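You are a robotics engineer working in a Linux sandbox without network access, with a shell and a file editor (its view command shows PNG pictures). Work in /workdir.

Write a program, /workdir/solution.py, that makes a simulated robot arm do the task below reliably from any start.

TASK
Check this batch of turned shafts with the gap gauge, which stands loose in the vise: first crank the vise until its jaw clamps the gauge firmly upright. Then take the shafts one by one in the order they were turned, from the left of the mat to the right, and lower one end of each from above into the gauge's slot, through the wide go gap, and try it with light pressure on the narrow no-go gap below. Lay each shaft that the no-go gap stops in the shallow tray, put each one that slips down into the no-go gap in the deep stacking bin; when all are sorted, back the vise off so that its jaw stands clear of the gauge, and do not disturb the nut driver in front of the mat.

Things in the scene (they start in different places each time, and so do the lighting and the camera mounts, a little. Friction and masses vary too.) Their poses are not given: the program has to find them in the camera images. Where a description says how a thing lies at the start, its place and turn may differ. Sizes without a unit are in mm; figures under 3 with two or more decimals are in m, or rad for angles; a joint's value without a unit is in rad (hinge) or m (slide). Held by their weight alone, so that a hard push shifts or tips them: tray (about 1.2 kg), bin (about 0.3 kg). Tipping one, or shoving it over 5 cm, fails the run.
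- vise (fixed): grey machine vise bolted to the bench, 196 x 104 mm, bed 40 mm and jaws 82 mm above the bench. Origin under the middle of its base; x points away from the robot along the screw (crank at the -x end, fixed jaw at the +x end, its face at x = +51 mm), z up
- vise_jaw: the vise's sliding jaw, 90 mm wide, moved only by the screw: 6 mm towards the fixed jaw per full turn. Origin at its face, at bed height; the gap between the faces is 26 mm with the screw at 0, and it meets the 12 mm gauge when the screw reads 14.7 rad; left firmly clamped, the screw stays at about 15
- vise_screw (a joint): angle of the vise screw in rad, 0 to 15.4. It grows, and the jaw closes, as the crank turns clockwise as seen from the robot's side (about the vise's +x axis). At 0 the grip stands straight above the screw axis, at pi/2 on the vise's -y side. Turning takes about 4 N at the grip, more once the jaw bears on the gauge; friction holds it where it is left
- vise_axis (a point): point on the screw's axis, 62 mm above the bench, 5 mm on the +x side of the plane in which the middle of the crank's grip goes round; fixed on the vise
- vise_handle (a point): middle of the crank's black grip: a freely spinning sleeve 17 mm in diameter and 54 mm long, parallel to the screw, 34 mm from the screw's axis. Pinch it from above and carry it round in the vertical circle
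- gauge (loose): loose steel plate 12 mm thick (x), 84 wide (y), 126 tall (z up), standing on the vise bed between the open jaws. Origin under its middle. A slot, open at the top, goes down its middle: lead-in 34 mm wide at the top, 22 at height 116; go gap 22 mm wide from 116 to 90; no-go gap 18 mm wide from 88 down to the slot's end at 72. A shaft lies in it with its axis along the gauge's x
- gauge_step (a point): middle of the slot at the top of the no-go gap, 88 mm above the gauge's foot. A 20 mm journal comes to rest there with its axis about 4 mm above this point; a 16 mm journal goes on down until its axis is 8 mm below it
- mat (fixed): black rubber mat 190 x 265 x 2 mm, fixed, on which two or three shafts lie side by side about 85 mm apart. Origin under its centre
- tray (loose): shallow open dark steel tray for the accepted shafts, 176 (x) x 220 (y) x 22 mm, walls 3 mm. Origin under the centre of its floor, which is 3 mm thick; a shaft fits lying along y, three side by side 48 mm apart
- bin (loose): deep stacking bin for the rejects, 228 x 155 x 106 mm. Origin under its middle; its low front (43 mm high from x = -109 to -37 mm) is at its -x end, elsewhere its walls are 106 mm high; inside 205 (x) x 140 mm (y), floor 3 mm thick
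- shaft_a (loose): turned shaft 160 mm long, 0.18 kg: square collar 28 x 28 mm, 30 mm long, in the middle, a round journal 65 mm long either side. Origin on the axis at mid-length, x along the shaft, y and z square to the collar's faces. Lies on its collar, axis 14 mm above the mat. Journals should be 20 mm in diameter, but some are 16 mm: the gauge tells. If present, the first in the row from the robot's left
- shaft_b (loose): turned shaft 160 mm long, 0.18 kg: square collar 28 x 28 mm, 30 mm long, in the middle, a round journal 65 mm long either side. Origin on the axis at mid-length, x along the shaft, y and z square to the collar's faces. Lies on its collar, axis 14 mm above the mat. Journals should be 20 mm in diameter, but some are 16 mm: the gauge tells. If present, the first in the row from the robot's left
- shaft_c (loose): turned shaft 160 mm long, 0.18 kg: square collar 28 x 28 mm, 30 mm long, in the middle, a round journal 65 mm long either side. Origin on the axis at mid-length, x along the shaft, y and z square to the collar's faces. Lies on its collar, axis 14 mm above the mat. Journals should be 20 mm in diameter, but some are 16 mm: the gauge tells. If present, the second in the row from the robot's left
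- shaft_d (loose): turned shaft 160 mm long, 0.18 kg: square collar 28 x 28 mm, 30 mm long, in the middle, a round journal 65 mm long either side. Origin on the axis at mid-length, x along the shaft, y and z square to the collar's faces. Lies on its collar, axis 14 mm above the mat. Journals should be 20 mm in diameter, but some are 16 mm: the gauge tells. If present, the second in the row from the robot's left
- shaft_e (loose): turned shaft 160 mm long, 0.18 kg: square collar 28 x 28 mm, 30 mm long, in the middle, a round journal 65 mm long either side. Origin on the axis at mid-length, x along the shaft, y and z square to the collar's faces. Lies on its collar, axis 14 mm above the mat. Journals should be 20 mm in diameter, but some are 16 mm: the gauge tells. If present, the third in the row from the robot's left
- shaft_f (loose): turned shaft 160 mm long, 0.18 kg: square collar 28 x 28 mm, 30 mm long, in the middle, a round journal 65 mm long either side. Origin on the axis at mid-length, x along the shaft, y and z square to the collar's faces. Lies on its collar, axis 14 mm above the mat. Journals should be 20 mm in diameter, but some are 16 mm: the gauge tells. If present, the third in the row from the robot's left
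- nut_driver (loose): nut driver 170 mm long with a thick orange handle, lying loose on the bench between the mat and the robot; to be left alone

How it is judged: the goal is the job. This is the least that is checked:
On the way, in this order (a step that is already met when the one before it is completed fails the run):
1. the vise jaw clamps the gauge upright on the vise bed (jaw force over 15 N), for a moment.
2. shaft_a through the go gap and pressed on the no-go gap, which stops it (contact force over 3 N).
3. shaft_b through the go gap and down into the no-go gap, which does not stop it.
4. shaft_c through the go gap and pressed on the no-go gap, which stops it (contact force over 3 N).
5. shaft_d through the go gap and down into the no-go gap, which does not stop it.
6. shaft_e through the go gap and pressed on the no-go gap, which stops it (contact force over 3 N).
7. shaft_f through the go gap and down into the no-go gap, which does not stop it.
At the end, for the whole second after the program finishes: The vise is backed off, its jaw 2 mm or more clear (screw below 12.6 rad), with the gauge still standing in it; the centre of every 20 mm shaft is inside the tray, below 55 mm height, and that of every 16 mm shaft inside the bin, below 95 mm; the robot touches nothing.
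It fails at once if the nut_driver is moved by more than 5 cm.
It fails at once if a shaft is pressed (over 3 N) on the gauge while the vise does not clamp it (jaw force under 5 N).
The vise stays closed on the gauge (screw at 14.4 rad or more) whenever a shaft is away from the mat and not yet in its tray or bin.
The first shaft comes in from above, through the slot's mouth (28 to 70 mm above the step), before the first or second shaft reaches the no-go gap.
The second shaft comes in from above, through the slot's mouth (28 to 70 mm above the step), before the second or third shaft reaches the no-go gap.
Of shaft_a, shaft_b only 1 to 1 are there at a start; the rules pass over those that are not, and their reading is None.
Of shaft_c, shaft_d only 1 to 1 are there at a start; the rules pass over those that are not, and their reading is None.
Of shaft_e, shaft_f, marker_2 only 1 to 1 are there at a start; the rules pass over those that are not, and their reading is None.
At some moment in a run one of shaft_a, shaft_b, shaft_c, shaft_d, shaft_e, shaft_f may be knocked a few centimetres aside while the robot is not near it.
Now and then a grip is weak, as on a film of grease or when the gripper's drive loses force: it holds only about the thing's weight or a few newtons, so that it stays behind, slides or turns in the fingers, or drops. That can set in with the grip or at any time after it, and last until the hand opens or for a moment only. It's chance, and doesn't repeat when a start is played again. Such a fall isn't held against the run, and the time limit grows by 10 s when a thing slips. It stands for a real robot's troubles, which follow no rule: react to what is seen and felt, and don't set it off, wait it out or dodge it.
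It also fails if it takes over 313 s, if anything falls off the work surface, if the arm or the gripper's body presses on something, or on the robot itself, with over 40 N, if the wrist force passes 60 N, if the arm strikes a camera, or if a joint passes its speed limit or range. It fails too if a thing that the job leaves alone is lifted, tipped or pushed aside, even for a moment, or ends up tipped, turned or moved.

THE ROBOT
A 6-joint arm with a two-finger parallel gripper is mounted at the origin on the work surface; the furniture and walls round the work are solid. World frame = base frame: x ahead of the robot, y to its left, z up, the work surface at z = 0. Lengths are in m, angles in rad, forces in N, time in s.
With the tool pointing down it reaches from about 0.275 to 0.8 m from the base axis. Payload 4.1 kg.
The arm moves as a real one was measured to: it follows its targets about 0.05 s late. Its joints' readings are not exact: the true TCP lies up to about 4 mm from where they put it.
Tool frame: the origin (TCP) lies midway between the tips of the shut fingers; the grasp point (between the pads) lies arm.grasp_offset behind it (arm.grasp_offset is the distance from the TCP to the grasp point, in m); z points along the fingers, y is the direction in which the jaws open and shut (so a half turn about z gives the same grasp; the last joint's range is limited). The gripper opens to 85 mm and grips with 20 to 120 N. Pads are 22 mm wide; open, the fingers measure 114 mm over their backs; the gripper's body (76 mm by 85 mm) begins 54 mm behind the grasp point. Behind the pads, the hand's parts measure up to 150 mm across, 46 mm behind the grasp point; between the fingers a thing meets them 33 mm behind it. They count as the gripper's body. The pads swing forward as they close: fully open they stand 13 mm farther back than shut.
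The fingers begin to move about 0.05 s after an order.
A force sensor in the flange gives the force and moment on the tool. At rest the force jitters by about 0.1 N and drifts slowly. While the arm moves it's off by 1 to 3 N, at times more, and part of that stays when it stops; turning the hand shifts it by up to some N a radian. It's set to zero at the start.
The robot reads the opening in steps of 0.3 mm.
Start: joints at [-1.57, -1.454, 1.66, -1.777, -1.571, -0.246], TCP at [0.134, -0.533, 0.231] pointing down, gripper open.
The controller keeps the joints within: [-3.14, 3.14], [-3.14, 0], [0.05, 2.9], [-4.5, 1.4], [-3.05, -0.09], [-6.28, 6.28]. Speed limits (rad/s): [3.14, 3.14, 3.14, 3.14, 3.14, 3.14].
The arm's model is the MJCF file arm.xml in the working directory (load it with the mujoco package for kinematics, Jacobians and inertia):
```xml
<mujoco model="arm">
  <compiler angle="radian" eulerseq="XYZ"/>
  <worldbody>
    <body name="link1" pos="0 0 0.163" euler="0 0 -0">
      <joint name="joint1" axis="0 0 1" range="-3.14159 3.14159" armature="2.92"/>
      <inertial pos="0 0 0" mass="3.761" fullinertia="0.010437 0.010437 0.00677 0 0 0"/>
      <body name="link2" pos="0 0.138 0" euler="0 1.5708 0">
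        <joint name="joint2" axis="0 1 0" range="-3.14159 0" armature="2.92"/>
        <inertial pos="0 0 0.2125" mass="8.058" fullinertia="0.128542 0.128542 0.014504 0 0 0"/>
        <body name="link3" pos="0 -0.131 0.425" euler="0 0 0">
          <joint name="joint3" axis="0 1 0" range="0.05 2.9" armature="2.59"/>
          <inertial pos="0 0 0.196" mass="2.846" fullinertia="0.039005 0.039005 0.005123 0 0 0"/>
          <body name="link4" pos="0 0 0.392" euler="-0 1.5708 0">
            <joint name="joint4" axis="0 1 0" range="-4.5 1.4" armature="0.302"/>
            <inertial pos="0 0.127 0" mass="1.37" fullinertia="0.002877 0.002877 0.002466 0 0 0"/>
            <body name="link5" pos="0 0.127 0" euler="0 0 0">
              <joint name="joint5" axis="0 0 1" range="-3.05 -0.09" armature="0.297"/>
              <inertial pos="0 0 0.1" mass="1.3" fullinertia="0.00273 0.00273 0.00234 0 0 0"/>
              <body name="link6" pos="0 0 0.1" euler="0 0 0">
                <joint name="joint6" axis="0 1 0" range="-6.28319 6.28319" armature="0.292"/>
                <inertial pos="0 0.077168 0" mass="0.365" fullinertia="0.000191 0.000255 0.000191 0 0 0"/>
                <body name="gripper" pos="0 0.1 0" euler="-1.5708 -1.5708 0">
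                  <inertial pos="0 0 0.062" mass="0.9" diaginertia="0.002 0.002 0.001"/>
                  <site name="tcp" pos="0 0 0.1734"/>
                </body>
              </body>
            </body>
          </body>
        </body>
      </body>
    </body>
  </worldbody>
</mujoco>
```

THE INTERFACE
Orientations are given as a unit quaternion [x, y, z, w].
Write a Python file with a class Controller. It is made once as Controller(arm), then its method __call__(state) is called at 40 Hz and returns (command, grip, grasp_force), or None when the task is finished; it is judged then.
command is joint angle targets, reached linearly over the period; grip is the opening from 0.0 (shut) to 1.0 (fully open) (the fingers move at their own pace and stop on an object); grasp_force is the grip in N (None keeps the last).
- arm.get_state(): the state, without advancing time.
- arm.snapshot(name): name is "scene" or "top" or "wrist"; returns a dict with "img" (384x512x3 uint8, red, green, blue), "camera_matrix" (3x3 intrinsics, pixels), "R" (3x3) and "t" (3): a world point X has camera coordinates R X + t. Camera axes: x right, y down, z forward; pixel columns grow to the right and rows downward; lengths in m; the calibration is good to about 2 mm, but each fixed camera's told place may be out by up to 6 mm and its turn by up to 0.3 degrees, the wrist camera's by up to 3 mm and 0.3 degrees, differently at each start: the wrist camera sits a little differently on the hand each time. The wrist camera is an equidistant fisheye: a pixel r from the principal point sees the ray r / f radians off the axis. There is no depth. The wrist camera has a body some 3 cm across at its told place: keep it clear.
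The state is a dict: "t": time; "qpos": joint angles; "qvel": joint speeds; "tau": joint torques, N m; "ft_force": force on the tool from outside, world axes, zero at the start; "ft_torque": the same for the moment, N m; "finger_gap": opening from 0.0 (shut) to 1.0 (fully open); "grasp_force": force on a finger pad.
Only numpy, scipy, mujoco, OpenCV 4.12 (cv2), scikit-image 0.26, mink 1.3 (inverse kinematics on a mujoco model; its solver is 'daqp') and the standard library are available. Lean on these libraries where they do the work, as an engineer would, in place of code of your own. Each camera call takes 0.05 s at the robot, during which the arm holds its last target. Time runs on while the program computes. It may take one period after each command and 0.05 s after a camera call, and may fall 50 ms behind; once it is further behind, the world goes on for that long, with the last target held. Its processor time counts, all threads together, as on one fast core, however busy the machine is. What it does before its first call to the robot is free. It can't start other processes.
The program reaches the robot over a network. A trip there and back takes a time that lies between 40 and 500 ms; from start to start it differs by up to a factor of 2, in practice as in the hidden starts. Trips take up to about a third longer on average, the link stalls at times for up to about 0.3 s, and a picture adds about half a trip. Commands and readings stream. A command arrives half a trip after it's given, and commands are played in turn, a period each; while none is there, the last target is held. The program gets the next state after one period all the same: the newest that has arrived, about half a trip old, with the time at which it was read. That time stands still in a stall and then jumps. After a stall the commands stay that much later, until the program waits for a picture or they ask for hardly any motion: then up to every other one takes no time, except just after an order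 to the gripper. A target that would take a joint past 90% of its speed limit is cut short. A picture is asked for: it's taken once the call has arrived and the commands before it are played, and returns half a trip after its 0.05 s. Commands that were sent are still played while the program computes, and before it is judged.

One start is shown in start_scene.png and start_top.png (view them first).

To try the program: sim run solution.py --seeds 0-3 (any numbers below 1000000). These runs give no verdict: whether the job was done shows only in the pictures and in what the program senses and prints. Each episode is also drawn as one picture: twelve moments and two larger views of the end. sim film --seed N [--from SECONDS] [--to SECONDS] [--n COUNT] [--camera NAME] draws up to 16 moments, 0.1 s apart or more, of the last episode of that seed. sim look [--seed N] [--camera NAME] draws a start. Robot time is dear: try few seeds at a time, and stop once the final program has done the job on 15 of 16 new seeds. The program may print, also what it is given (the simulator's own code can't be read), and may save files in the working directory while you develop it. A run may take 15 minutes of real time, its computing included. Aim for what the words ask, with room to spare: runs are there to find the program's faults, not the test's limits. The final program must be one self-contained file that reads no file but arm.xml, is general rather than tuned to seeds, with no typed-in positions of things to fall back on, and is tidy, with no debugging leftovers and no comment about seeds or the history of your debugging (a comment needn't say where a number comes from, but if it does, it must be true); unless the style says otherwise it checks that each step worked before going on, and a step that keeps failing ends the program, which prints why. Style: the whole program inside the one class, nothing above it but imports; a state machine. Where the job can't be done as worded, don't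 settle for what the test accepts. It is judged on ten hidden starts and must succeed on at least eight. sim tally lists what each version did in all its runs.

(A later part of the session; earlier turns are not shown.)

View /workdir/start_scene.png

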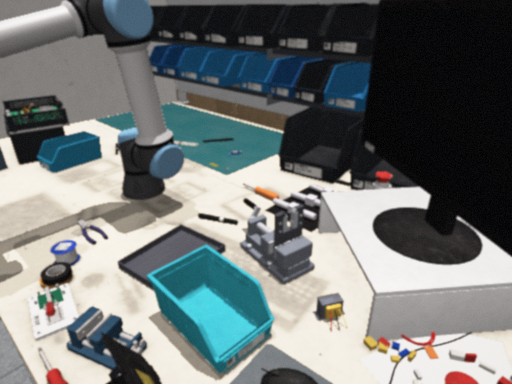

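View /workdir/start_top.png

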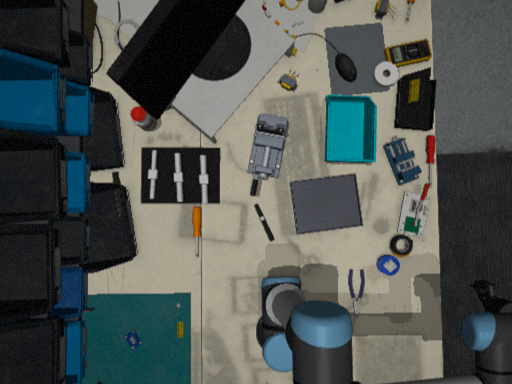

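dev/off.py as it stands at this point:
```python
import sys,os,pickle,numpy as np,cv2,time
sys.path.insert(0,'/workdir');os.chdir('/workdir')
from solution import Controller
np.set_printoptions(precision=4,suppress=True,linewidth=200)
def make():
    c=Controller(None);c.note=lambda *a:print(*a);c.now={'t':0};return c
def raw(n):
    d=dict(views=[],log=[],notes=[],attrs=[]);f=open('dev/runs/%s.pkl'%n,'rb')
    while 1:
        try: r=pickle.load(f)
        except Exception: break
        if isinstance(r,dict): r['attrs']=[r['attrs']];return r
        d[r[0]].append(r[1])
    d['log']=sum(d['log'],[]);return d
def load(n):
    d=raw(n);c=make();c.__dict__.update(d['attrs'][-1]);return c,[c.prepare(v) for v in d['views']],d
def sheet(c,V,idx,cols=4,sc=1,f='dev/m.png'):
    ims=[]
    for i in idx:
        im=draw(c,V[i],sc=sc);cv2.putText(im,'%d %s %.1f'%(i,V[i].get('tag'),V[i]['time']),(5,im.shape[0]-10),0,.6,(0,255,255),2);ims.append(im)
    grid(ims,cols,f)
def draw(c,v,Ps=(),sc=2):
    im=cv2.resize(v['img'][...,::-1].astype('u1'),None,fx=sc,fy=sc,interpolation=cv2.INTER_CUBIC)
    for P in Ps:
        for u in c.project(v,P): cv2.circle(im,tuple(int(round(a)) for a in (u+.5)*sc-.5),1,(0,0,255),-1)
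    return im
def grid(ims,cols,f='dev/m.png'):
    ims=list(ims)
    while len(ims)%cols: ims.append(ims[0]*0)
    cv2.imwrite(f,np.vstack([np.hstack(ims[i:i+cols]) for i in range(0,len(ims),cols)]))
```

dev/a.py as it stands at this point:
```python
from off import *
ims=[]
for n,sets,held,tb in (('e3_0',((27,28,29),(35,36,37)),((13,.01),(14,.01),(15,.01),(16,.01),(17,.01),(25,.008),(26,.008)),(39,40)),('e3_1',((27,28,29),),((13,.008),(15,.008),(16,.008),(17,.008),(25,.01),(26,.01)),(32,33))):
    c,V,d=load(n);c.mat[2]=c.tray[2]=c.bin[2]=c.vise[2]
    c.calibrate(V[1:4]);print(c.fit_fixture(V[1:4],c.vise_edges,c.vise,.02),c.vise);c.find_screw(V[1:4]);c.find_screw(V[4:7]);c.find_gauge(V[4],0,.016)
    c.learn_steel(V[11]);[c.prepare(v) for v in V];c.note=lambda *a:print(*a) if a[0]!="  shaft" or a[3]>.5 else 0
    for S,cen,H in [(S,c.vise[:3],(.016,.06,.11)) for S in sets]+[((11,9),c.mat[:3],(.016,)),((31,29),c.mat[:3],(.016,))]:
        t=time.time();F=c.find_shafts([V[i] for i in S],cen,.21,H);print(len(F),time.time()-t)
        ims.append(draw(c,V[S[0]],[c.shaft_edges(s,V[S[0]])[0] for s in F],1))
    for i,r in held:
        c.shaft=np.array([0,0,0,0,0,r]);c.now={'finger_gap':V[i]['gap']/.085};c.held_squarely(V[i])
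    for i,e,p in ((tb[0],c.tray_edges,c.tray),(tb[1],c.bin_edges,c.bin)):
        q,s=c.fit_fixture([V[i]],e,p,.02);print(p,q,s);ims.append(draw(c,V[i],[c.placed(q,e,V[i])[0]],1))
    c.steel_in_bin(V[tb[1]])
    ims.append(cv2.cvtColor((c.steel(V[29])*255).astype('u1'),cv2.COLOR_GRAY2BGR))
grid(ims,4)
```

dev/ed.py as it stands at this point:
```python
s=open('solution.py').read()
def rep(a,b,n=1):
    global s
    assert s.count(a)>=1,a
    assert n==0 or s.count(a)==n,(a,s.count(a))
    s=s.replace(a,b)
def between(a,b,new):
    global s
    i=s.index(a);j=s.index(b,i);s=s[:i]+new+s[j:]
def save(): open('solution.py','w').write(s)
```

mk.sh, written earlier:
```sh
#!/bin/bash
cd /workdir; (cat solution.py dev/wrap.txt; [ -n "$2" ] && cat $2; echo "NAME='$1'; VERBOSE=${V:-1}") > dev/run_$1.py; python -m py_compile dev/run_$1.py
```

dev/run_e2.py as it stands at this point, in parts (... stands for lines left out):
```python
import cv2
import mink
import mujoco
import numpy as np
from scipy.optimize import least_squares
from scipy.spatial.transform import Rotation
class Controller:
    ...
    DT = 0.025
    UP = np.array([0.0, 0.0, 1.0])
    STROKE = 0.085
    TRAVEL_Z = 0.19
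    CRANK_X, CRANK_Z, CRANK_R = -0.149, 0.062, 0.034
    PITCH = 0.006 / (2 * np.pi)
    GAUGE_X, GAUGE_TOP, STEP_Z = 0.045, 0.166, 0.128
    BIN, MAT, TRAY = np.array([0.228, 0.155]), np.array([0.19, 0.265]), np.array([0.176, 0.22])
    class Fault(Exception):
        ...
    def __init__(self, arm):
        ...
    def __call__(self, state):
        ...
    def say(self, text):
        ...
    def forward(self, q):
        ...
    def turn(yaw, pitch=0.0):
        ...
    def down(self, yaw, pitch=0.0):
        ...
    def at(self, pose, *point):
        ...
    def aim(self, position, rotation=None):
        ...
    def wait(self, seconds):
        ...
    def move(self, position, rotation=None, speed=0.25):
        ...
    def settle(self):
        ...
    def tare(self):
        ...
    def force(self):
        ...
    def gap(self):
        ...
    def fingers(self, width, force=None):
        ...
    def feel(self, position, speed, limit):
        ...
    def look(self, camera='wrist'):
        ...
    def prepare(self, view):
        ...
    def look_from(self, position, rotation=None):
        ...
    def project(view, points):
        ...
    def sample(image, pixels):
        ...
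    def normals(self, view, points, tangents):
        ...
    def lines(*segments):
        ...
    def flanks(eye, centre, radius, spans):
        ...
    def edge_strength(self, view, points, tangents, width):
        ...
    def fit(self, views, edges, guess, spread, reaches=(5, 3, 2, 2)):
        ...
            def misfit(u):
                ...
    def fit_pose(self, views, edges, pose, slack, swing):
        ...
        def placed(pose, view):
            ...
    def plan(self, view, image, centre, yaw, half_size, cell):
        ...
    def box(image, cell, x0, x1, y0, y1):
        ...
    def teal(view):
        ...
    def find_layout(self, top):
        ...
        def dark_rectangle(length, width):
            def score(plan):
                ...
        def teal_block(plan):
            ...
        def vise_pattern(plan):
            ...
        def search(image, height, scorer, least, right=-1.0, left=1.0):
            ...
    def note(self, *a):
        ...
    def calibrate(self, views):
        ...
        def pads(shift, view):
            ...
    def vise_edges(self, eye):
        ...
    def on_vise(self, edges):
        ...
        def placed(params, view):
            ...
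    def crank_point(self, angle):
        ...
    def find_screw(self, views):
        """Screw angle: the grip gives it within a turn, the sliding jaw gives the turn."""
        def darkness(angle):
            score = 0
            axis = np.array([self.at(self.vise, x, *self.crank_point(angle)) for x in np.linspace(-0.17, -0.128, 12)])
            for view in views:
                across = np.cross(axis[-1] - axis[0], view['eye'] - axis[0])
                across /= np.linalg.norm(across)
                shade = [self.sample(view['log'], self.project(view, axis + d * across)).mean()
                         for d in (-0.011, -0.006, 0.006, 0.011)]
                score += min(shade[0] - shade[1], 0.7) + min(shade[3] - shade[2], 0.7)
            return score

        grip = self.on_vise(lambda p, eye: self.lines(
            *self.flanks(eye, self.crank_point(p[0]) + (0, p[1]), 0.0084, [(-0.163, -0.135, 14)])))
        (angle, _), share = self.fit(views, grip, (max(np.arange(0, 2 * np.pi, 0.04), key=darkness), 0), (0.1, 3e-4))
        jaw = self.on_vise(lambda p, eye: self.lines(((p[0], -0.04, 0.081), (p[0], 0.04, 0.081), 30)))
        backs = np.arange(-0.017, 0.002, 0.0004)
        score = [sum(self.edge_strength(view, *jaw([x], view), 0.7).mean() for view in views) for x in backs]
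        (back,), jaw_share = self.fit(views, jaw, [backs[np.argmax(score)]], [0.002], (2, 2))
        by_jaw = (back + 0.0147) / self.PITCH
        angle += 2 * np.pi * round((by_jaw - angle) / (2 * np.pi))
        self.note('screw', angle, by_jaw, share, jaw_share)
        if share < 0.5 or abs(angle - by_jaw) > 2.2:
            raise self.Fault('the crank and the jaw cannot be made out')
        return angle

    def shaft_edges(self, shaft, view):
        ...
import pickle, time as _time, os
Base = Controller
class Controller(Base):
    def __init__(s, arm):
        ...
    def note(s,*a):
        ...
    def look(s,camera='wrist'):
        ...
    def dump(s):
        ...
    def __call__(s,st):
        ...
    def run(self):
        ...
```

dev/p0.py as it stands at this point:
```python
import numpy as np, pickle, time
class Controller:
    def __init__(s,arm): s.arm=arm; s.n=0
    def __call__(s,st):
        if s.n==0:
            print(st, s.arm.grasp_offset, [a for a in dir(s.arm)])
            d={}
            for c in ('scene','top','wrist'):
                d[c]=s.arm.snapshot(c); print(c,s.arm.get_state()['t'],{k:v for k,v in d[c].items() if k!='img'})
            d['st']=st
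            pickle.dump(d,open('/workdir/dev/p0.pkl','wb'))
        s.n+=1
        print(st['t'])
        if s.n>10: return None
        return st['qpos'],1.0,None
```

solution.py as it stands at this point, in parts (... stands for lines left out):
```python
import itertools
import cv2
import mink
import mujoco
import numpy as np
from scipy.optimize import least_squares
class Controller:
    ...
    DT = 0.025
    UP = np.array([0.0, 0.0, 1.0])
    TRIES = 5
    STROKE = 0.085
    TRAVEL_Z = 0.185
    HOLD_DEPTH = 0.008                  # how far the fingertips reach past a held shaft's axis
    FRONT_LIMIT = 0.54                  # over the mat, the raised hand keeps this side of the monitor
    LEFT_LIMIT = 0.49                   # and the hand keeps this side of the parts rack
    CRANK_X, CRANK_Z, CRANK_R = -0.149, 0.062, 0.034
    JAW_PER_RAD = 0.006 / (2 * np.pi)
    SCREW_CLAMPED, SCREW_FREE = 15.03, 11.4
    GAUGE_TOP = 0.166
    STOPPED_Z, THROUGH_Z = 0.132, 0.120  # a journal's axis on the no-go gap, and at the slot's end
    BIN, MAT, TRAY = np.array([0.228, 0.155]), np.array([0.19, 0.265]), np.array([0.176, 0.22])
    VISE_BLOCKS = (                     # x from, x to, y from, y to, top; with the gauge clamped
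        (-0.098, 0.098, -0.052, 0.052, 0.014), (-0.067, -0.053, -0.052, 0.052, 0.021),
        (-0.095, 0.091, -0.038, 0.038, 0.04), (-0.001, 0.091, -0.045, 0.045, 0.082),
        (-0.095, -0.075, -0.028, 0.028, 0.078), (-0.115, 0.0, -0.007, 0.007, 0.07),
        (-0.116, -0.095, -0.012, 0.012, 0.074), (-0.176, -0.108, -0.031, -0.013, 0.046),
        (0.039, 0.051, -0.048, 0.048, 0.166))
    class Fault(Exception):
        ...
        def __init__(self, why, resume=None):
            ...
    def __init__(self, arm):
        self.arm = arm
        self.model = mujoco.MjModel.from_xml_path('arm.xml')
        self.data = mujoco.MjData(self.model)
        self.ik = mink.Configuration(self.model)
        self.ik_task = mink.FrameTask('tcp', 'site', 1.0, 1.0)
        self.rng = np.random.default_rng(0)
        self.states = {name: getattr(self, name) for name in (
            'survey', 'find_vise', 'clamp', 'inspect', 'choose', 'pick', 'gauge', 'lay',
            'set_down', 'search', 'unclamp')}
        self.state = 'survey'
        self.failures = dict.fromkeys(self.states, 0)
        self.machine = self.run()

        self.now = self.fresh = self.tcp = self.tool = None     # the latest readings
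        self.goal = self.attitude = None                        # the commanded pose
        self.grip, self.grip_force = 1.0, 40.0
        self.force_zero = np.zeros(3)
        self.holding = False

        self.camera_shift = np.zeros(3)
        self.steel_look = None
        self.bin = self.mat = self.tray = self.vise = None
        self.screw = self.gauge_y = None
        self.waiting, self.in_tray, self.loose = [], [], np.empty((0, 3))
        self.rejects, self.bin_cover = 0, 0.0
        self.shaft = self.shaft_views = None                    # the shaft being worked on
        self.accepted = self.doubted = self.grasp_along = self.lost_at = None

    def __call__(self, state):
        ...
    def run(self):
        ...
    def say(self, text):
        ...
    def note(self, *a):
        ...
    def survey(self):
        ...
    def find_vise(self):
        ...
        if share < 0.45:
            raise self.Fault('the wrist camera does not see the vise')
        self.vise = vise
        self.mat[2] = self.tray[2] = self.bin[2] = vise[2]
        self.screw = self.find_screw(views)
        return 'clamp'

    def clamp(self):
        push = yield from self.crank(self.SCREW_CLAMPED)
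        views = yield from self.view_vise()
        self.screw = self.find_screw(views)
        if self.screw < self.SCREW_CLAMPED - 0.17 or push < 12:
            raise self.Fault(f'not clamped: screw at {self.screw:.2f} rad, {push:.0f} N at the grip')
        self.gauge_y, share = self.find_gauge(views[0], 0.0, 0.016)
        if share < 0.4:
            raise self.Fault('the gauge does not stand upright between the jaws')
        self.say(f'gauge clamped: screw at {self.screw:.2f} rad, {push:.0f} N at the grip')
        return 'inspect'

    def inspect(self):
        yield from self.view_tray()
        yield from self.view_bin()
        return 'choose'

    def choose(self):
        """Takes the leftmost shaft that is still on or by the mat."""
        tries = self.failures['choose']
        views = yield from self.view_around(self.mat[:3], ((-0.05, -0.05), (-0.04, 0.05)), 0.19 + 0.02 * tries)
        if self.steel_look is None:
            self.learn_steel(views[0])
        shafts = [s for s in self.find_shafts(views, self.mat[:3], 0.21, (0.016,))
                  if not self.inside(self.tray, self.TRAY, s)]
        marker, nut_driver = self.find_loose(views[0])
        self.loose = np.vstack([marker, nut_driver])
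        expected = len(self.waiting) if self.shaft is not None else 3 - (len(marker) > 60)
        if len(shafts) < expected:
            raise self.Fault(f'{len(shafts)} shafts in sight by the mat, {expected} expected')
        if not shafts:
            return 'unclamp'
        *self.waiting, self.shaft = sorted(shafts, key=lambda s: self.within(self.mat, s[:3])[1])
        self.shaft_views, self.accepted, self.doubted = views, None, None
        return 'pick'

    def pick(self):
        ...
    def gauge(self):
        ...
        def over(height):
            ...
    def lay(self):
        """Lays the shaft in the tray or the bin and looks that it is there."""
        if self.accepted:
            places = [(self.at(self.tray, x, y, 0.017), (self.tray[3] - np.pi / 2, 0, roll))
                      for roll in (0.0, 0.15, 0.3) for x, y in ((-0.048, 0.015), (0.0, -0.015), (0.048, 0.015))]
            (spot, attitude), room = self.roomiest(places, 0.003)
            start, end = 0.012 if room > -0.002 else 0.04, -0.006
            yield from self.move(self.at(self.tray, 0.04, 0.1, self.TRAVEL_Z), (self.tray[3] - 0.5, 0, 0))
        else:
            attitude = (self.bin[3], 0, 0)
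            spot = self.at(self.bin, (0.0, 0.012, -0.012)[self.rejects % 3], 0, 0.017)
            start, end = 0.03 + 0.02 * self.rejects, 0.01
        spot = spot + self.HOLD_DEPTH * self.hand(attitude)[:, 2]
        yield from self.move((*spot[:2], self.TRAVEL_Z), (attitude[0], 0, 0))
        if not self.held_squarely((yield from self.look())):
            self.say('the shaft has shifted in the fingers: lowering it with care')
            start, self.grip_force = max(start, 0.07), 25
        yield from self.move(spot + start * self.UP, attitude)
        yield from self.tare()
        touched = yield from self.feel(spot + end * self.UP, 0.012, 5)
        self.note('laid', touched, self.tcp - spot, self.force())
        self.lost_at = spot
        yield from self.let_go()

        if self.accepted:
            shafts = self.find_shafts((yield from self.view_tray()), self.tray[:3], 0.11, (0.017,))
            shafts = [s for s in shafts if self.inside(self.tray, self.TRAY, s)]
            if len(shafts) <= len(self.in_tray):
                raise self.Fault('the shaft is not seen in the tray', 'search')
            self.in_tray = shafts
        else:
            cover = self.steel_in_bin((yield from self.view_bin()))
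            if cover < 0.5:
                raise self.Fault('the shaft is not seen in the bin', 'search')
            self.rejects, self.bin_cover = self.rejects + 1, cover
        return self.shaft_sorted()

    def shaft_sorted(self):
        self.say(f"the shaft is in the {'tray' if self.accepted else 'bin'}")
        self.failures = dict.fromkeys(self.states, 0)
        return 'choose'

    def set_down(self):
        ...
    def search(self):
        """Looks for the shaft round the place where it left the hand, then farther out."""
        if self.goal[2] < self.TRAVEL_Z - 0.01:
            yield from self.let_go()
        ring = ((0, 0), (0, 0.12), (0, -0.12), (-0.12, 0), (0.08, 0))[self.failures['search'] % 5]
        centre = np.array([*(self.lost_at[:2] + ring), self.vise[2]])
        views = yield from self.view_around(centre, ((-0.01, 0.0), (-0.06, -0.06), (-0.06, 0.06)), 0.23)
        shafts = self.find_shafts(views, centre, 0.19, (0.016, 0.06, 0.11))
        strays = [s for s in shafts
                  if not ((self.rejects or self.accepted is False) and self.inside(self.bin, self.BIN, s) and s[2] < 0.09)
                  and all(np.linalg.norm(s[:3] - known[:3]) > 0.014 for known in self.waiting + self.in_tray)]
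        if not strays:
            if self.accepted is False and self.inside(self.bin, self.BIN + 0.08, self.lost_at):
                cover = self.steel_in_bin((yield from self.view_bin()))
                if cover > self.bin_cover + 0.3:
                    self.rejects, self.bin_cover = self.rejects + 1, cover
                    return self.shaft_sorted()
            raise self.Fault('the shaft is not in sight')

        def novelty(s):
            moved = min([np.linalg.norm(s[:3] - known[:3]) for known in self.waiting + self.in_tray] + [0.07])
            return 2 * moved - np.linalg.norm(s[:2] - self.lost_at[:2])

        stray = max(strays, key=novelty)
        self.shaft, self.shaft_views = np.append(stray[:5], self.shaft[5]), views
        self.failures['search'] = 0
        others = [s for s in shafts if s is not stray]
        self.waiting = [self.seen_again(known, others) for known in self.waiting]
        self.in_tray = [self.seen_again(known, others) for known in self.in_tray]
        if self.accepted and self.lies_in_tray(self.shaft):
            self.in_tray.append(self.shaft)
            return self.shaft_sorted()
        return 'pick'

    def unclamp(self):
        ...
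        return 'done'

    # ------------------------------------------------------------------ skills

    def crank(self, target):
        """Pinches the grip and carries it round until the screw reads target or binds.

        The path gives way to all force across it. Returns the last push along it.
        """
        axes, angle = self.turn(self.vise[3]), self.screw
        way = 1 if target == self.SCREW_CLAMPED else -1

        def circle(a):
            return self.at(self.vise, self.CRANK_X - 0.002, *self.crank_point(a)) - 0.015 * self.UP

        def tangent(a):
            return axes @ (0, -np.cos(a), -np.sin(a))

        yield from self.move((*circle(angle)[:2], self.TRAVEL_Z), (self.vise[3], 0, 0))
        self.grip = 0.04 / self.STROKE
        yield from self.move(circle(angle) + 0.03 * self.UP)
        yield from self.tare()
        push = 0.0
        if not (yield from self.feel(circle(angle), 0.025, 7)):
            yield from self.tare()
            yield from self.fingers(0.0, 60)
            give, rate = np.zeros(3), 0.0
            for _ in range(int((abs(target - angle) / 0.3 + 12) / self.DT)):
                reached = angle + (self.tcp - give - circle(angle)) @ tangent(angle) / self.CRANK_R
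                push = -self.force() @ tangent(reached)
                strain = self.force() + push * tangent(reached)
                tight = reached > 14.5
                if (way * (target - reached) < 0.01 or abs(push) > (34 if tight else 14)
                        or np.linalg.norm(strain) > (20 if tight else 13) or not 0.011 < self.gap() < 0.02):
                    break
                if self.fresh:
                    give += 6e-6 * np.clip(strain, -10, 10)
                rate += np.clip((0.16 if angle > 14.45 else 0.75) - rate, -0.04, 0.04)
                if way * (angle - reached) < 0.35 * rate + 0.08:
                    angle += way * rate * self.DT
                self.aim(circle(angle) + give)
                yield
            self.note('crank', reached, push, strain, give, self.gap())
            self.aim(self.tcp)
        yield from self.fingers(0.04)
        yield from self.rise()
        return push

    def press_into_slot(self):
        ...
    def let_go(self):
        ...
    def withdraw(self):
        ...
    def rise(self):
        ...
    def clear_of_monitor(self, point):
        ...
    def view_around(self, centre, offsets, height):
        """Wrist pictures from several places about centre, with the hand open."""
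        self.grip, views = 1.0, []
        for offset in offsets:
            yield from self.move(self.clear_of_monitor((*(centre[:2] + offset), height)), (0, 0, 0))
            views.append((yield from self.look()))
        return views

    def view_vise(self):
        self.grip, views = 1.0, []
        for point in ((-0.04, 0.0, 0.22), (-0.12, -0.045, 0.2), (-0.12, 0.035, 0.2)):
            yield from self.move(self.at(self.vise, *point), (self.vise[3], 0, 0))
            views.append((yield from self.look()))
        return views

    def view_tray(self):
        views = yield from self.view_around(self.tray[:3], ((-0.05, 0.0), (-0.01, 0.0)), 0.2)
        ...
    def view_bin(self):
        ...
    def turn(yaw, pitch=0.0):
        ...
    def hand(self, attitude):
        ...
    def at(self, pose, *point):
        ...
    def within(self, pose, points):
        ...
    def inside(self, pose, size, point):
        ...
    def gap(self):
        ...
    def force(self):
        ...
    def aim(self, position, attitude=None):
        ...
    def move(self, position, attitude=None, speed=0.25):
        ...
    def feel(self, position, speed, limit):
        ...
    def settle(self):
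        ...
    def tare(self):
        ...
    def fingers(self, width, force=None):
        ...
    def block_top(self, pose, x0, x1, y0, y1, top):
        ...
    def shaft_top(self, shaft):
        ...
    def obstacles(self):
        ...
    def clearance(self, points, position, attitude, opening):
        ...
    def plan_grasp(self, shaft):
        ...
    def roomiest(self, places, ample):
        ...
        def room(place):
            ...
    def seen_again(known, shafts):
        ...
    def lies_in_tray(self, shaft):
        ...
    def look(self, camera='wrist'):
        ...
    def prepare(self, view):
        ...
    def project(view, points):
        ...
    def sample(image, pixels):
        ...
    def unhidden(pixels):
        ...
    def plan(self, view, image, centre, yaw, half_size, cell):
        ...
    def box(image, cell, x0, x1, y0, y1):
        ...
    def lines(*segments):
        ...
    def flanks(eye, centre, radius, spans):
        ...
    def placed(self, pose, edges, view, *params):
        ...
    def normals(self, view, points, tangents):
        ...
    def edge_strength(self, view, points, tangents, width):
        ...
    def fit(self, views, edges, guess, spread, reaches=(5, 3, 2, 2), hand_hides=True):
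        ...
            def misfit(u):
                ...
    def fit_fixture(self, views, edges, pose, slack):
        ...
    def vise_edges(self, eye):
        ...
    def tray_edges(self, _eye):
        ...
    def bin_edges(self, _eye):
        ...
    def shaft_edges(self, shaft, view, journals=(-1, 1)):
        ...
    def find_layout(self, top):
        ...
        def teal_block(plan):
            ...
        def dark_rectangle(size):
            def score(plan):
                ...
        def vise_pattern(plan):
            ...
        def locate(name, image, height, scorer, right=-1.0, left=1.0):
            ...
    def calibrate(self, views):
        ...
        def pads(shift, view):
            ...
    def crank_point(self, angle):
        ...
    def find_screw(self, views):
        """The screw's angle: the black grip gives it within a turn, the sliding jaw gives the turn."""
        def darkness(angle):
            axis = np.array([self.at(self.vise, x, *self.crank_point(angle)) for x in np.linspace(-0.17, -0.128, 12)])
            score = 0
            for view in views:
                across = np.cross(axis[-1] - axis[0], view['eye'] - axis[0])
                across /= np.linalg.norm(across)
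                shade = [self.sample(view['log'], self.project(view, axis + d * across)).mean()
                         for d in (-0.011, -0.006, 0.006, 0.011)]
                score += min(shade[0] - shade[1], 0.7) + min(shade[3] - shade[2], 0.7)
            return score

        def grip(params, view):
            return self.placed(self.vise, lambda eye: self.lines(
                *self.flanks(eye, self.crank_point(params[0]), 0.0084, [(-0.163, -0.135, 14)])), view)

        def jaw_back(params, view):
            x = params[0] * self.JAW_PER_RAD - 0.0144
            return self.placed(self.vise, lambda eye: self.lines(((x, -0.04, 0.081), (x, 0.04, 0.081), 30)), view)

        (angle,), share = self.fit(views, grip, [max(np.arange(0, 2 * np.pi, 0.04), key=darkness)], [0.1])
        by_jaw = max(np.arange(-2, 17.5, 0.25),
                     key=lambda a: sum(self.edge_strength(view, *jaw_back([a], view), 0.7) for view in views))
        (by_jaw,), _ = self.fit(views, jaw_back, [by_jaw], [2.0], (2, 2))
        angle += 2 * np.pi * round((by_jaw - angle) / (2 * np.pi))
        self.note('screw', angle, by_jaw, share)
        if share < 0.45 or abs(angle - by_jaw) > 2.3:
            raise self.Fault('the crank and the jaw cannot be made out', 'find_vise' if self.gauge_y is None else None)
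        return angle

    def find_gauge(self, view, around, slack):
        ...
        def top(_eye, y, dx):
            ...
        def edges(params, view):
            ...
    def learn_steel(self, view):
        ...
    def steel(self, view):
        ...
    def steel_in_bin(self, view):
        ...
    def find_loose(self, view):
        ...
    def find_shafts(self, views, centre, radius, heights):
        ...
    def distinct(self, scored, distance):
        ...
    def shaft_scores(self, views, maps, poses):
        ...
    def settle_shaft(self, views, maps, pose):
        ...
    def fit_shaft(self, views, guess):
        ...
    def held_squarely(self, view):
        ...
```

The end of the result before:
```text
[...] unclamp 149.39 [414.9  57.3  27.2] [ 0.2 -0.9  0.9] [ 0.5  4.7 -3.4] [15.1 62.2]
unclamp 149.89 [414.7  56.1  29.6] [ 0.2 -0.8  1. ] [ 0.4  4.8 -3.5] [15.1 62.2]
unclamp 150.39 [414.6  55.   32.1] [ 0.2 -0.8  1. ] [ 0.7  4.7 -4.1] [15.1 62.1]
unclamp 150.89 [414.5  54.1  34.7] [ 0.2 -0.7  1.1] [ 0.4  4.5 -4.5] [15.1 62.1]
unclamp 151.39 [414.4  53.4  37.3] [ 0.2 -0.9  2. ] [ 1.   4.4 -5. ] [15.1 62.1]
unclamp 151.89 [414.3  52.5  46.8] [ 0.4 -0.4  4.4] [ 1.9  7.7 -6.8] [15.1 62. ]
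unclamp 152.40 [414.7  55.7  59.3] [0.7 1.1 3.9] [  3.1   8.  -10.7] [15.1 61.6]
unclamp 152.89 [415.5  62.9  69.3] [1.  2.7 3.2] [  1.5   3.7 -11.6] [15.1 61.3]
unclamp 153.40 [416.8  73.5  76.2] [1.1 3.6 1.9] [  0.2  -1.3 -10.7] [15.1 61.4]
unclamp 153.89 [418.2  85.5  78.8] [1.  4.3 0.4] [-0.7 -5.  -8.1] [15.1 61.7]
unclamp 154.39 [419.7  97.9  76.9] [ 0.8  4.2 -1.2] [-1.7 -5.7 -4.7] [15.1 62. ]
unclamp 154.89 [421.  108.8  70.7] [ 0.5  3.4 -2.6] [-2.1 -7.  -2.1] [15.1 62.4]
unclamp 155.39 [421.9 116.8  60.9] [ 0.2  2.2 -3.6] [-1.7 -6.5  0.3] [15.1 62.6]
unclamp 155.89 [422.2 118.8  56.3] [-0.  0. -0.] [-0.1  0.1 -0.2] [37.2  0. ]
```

```bash
cd /workdir; cat > dev/a.py <<'E'
from off import *
for n in ('r1_0','r1_1'):
    c,V,d=load(n)
    def grip(p,v): return c.placed(c.vise,lambda eye:c.lines(*c.flanks(eye,c.crank_point(p[0]),0.0084,[(-0.163,-0.135,14)])),v)
    for i,v in enumerate(V[4:],4):
        if c.unhidden(c.project(v,grip([14.9],v)[0])).all():
            r=[c.fit([v],grip,[g],[.3]) for g in (14.95,14.8,14.7)];r=max(r,key=lambda x:x[1]);print(n,i,round(v['time']),r[0].round(3),round(r[1],2),c.within(c.vise,v['eye']).round(2))
E
python dev/a.py
```

```text
r1_0 4 32 [14.925] 0.96 [0.03 0.01 0.36]
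r1_0 5 33 [14.961] 1.0 [-0.05 -0.04  0.34]
r1_0 6 34 [14.947] 1.0 [-0.05  0.04  0.34]
r1_0 7 36 [14.894] 1.0 [-0.13 -0.25  0.34]
r1_0 8 36 [14.671] 1.0 [-0.09 -0.24  0.34]
r1_0 10 40 [14.906] 1.0 [-0.11  0.19  0.33]
r1_0 11 41 [14.889] 1.0 [-0.11  0.29  0.33]
r1_0 15 65 [14.778] 1.0 [-0.13 -0.25  0.34]
r1_0 16 66 [14.753] 1.0 [-0.09 -0.25  0.34]
r1_0 17 68 [14.811] 1.0 [-0.11  0.19  0.33]
r1_0 18 69 [14.796] 1.0 [-0.11  0.29  0.33]
r1_0 20 84 [14.769] 1.0 [-0.11  0.29  0.37]
r1_0 21 85 [14.789] 1.0 [-0.15  0.22  0.37]
r1_0 26 110 [14.774] 1.0 [-0.13 -0.25  0.34]
r1_0 27 111 [14.76] 1.0 [-0.09 -0.25  0.34]
r1_0 28 114 [14.762] 1.0 [-0.11  0.19  0.33]
r1_0 29 115 [14.75] 1.0 [-0.11  0.29  0.33]
r1_0 34 143 [14.755] 1.0 [-0.11  0.19  0.33]
r1_0 35 144 [14.741] 1.0 [-0.11  0.29  0.33]
r1_0 36 158 [14.486] 0.29 [0.03 0.01 0.36]
r1_0 37 159 [14.527] 0.07 [-0.05 -0.04  0.34]
r1_0 38 160 [14.73] 0.11 [-0.05  0.04  0.34]
r1_1 4 29 [14.934] 1.0 [0.03 0.01 0.37]
r1_1 5 30 [14.954] 1.0 [-0.05 -0.04  0.35]
r1_1 6 31 [14.952] 1.0 [-0.05  0.04  0.35]
r1_1 7 33 [14.992] 1.0 [-0.18 -0.21  0.34]
r1_1 8 33 [14.949] 1.0 [-0.14 -0.21  0.34]
r1_1 10 38 [14.904] 1.0 [-0.11  0.28  0.33]
r1_1 16 67 [14.808] 1.0 [-0.11  0.28  0.33]
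r1_1 21 93 [14.872] 1.0 [-0.18 -0.22  0.34]
r1_1 22 94 [14.846] 1.0 [-0.14 -0.21  0.34]
r1_1 23 97 [14.774] 1.0 [-0.11  0.28  0.33]
r1_1 29 127 [14.762] 1.0 [-0.11  0.28  0.33]
r1_1 31 140 [14.503] 0.89 [0.03 0.01 0.37]
r1_1 32 141 [14.817] 0.5 [-0.05 -0.04  0.35]
r1_1 33 142 [14.76] 0.54 [-0.05  0.04  0.35]
r1_1 34 152 [14.455] 0.32 [0.03 0.01 0.37]
r1_1 35 153 [14.175] 0.11 [-0.05 -0.04  0.35]
r1_1 36 154 [14.932] 0.14 [-0.05  0.04  0.35]
```

```bash
cd /workdir; cat > dev/x.py <<'E'
from ed import *
rep("self.screw = self.gauge_y = None","self.screw = self.gauge_y = self.clamped_at = None\n        self.after_clamp = 'inspect'")
between("    def clamp(self)","    def choose",'''    def clamp(self):
        """Cranks the vise tight. The screw creeps back under load, so this is repeated for each shaft."""
        reached, push = yield from self.crank(self.SCREW_CLAMPED)
        if reached < self.SCREW_CLAMPED - 0.15 or push < 15:
            raise self.Fault(f'not tight: screw at about {reached:.2f} rad, {push:.0f} N at the grip')
        self.clamped_at = self.now['t']
        self.say(f'vise tight: screw at about {reached:.2f} rad, {push:.0f} N at the grip')
        return self.after_clamp

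    def inspect(self):
        """Looks that the gauge is clamped upright, and measures its place, the tray's and the bin's."""
        views = yield from self.view_vise()
        screw = self.find_screw(views)
        if screw < self.SCREW_CLAMPED - 0.2:
            raise self.Fault(f'the screw stands at only {screw:.2f} rad', 'clamp')
        self.gauge_y, share = self.find_gauge(views[0], 0.0, 0.016)
        if share < 0.4:
            raise self.Fault('the gauge is not seen upright between the jaws')
        yield from self.view_bin()
        yield from self.view_tray()
        return 'choose'

''')
rep("""        self.failures = dict.fromkeys(self.states, 0)
        return 'choose'
""","""        self.failures = dict.fromkeys(self.states, 0)
        self.after_clamp = 'choose'
        return 'clamp' if self.waiting else 'choose'
""")
rep("""            return self.shaft_sorted()
        return 'pick'
""","""            return self.shaft_sorted()
        if self.accepted is None and self.now['t'] > self.clamped_at + 45 and self.inside(self.mat, self.MAT, stray):
            self.after_clamp = 'pick'
            return 'clamp'
        return 'pick'
""")
rep("""        The path gives way to all force across it. Returns the last push along it.
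        \"\"\"
        axes, angle = self.turn(self.vise[3]), self.screw
""","""        The path gives way to all force across it. Returns the angle reached and the last push.
        \"\"\"
        if self.screw is None:
            self.screw = self.find_screw((yield from self.view_vise(whole=False)))
        axes, angle, self.screw = self.turn(self.vise[3]), self.screw, None
""")
rep("        push = 0.0\n","        reached, push = angle, 0.0\n")
rep("        return push\n","        return reached, push\n")
rep("""    def view_vise(self):
        self.grip, views = 1.0, []
        for point in ((-0.04, 0.0, 0.22), (-0.12, -0.045, 0.2), (-0.12, 0.035, 0.2)):
""","""    def view_vise(self, whole=True):
        \"\"\"Two pictures of the crank, after one of the whole vise if that is asked for.\"\"\"
        self.grip, views = 1.0, []
        for point in [(-0.04, 0.0, 0.22)] * whole + [(-0.12, -0.045, 0.2), (-0.12, 0.035, 0.2)]:
""")
rep("raise self.Fault('the crank and the jaw cannot be made out', 'find_vise' if self.gauge_y is None else None)","raise self.Fault('the crank and the jaw cannot be made out')")
rep("""        yield from self.move((*circle(angle)[:2], self.TRAVEL_Z), (self.vise[3], 0, 0))
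        self.grip = 0.04 / self.STROKE
""","""        self.grip = 0.04 / self.STROKE
        yield from self.move((*circle(angle)[:2], 0.15), (self.vise[3], 0, 0))
""")
save()
E
python dev/x.py; cat > dev/drop.txt <<'E'
    def __call__(s,st,_c=[None]):
        r=s.call0(st)
        if r is None: return r
        if not hasattr(s,'plan_'): s.plan_=list(DROPS); s.t_state=0; s.last_state=None; s.open_until=-1
        if s.state!=s.last_state: s.last_state=s.state; s.t_state=st['t']
        if s.plan_ and s.holding and s.state==s.plan_[0][0] and st['t']-s.t_state>s.plan_[0][1]:
            s.say('FORCED DROP %s at %s'%(s.plan_.pop(0),s.within(s.vise,s.tcp))); s.open_until=st['t']+0.25
        if st['t']<s.open_until: return r[0],0.42,r[2]
        return r
E
sed -i 's/^    def __call__(s,st):/    def __call__(s,st): return s.call0(st)\n    def call0(s,st):/' dev/wrap.txt
cat > dev/dr.sh <<'E'
cd /workdir; V=0 dev/mk.sh $1 dev/drop.txt; echo "DROPS=$3" >> dev/run_$1.py; sim run dev/run_$1.py --seeds $2
E
bash dev/dr.sh d1 0 "[('gauge',5.0),('lay',0.9)]" > dev/o1 & bash dev/dr.sh d2 6 "[('gauge',1.0),('gauge',2.0)]" > dev/o2; wait; cat dev/o1 dev/o2
```

```text
seed 0: ran (176.37 s, 6.04 s of it while the program computed)
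  peaks (forces smoothed over 0.04 s; joint_speed as a share of its limit): {'wrist_N': 36.18, 'joint_speed': 0.74}
  printed:
    LOG d1_0
      30.7 s  vise tight: screw at about 15.02 rad, 33 N at the grip
      53.9 s  FORCED DROP ('gauge', 5.0) at [-0.0051  0.0075  0.1375]
      54.5 s  gauge: the shaft has slipped from the fingers
      66.9 s  gauge: the shaft has shifted in the fingers
      89.9 s  vise tight: screw at about 15.02 rad, 34 N at the grip
     106.7 s  axis at 131.3 mm: the no-go gap stops the shaft
     107.7 s  FORCED DROP ('lay', 0.9) at [-0.1277 -0.1442  0.1843]
     108.3 s  lay: the shaft has slipped from the fingers
     111.9 s  the shaft is in the tray
     121.9 s  vise tight: screw at about 15.02 rad, 34 N at the grip
     142.1 s  axis at 125.1 mm: the no-go gap passes the shaft
     143.4 s  the shaft has shifted in the fingers: lowering it with care
     152.3 s  the shaft is in the bin
     174.9 s  vise backed off: screw at 11.31 rad
     174.9 s  all shafts are sorted and the gauge is free
seed 0 drawn, picture: /workdir/pics/film_14_0.png
1 run
seed 6: stopped at 46.51 s: the arm or the gripper's body pressed on something with over 40 N (gripper body on rack_c9) (46.51 s, 2.43 s of it while the program computed)
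  peaks (forces smoothed over 0.04 s; joint_speed as a share of its limit): {'wrist_N': 42.39, 'joint_speed': 0.27}
  printed:
    LOG d2_0
      32.6 s  vise tight: screw at about 15.02 rad, 34 N at the grip
      45.9 s  pick: there is no room for the fingers round the shaft
seed 6 drawn, picture: /workdir/pics/film_13_6.png
1 run
```

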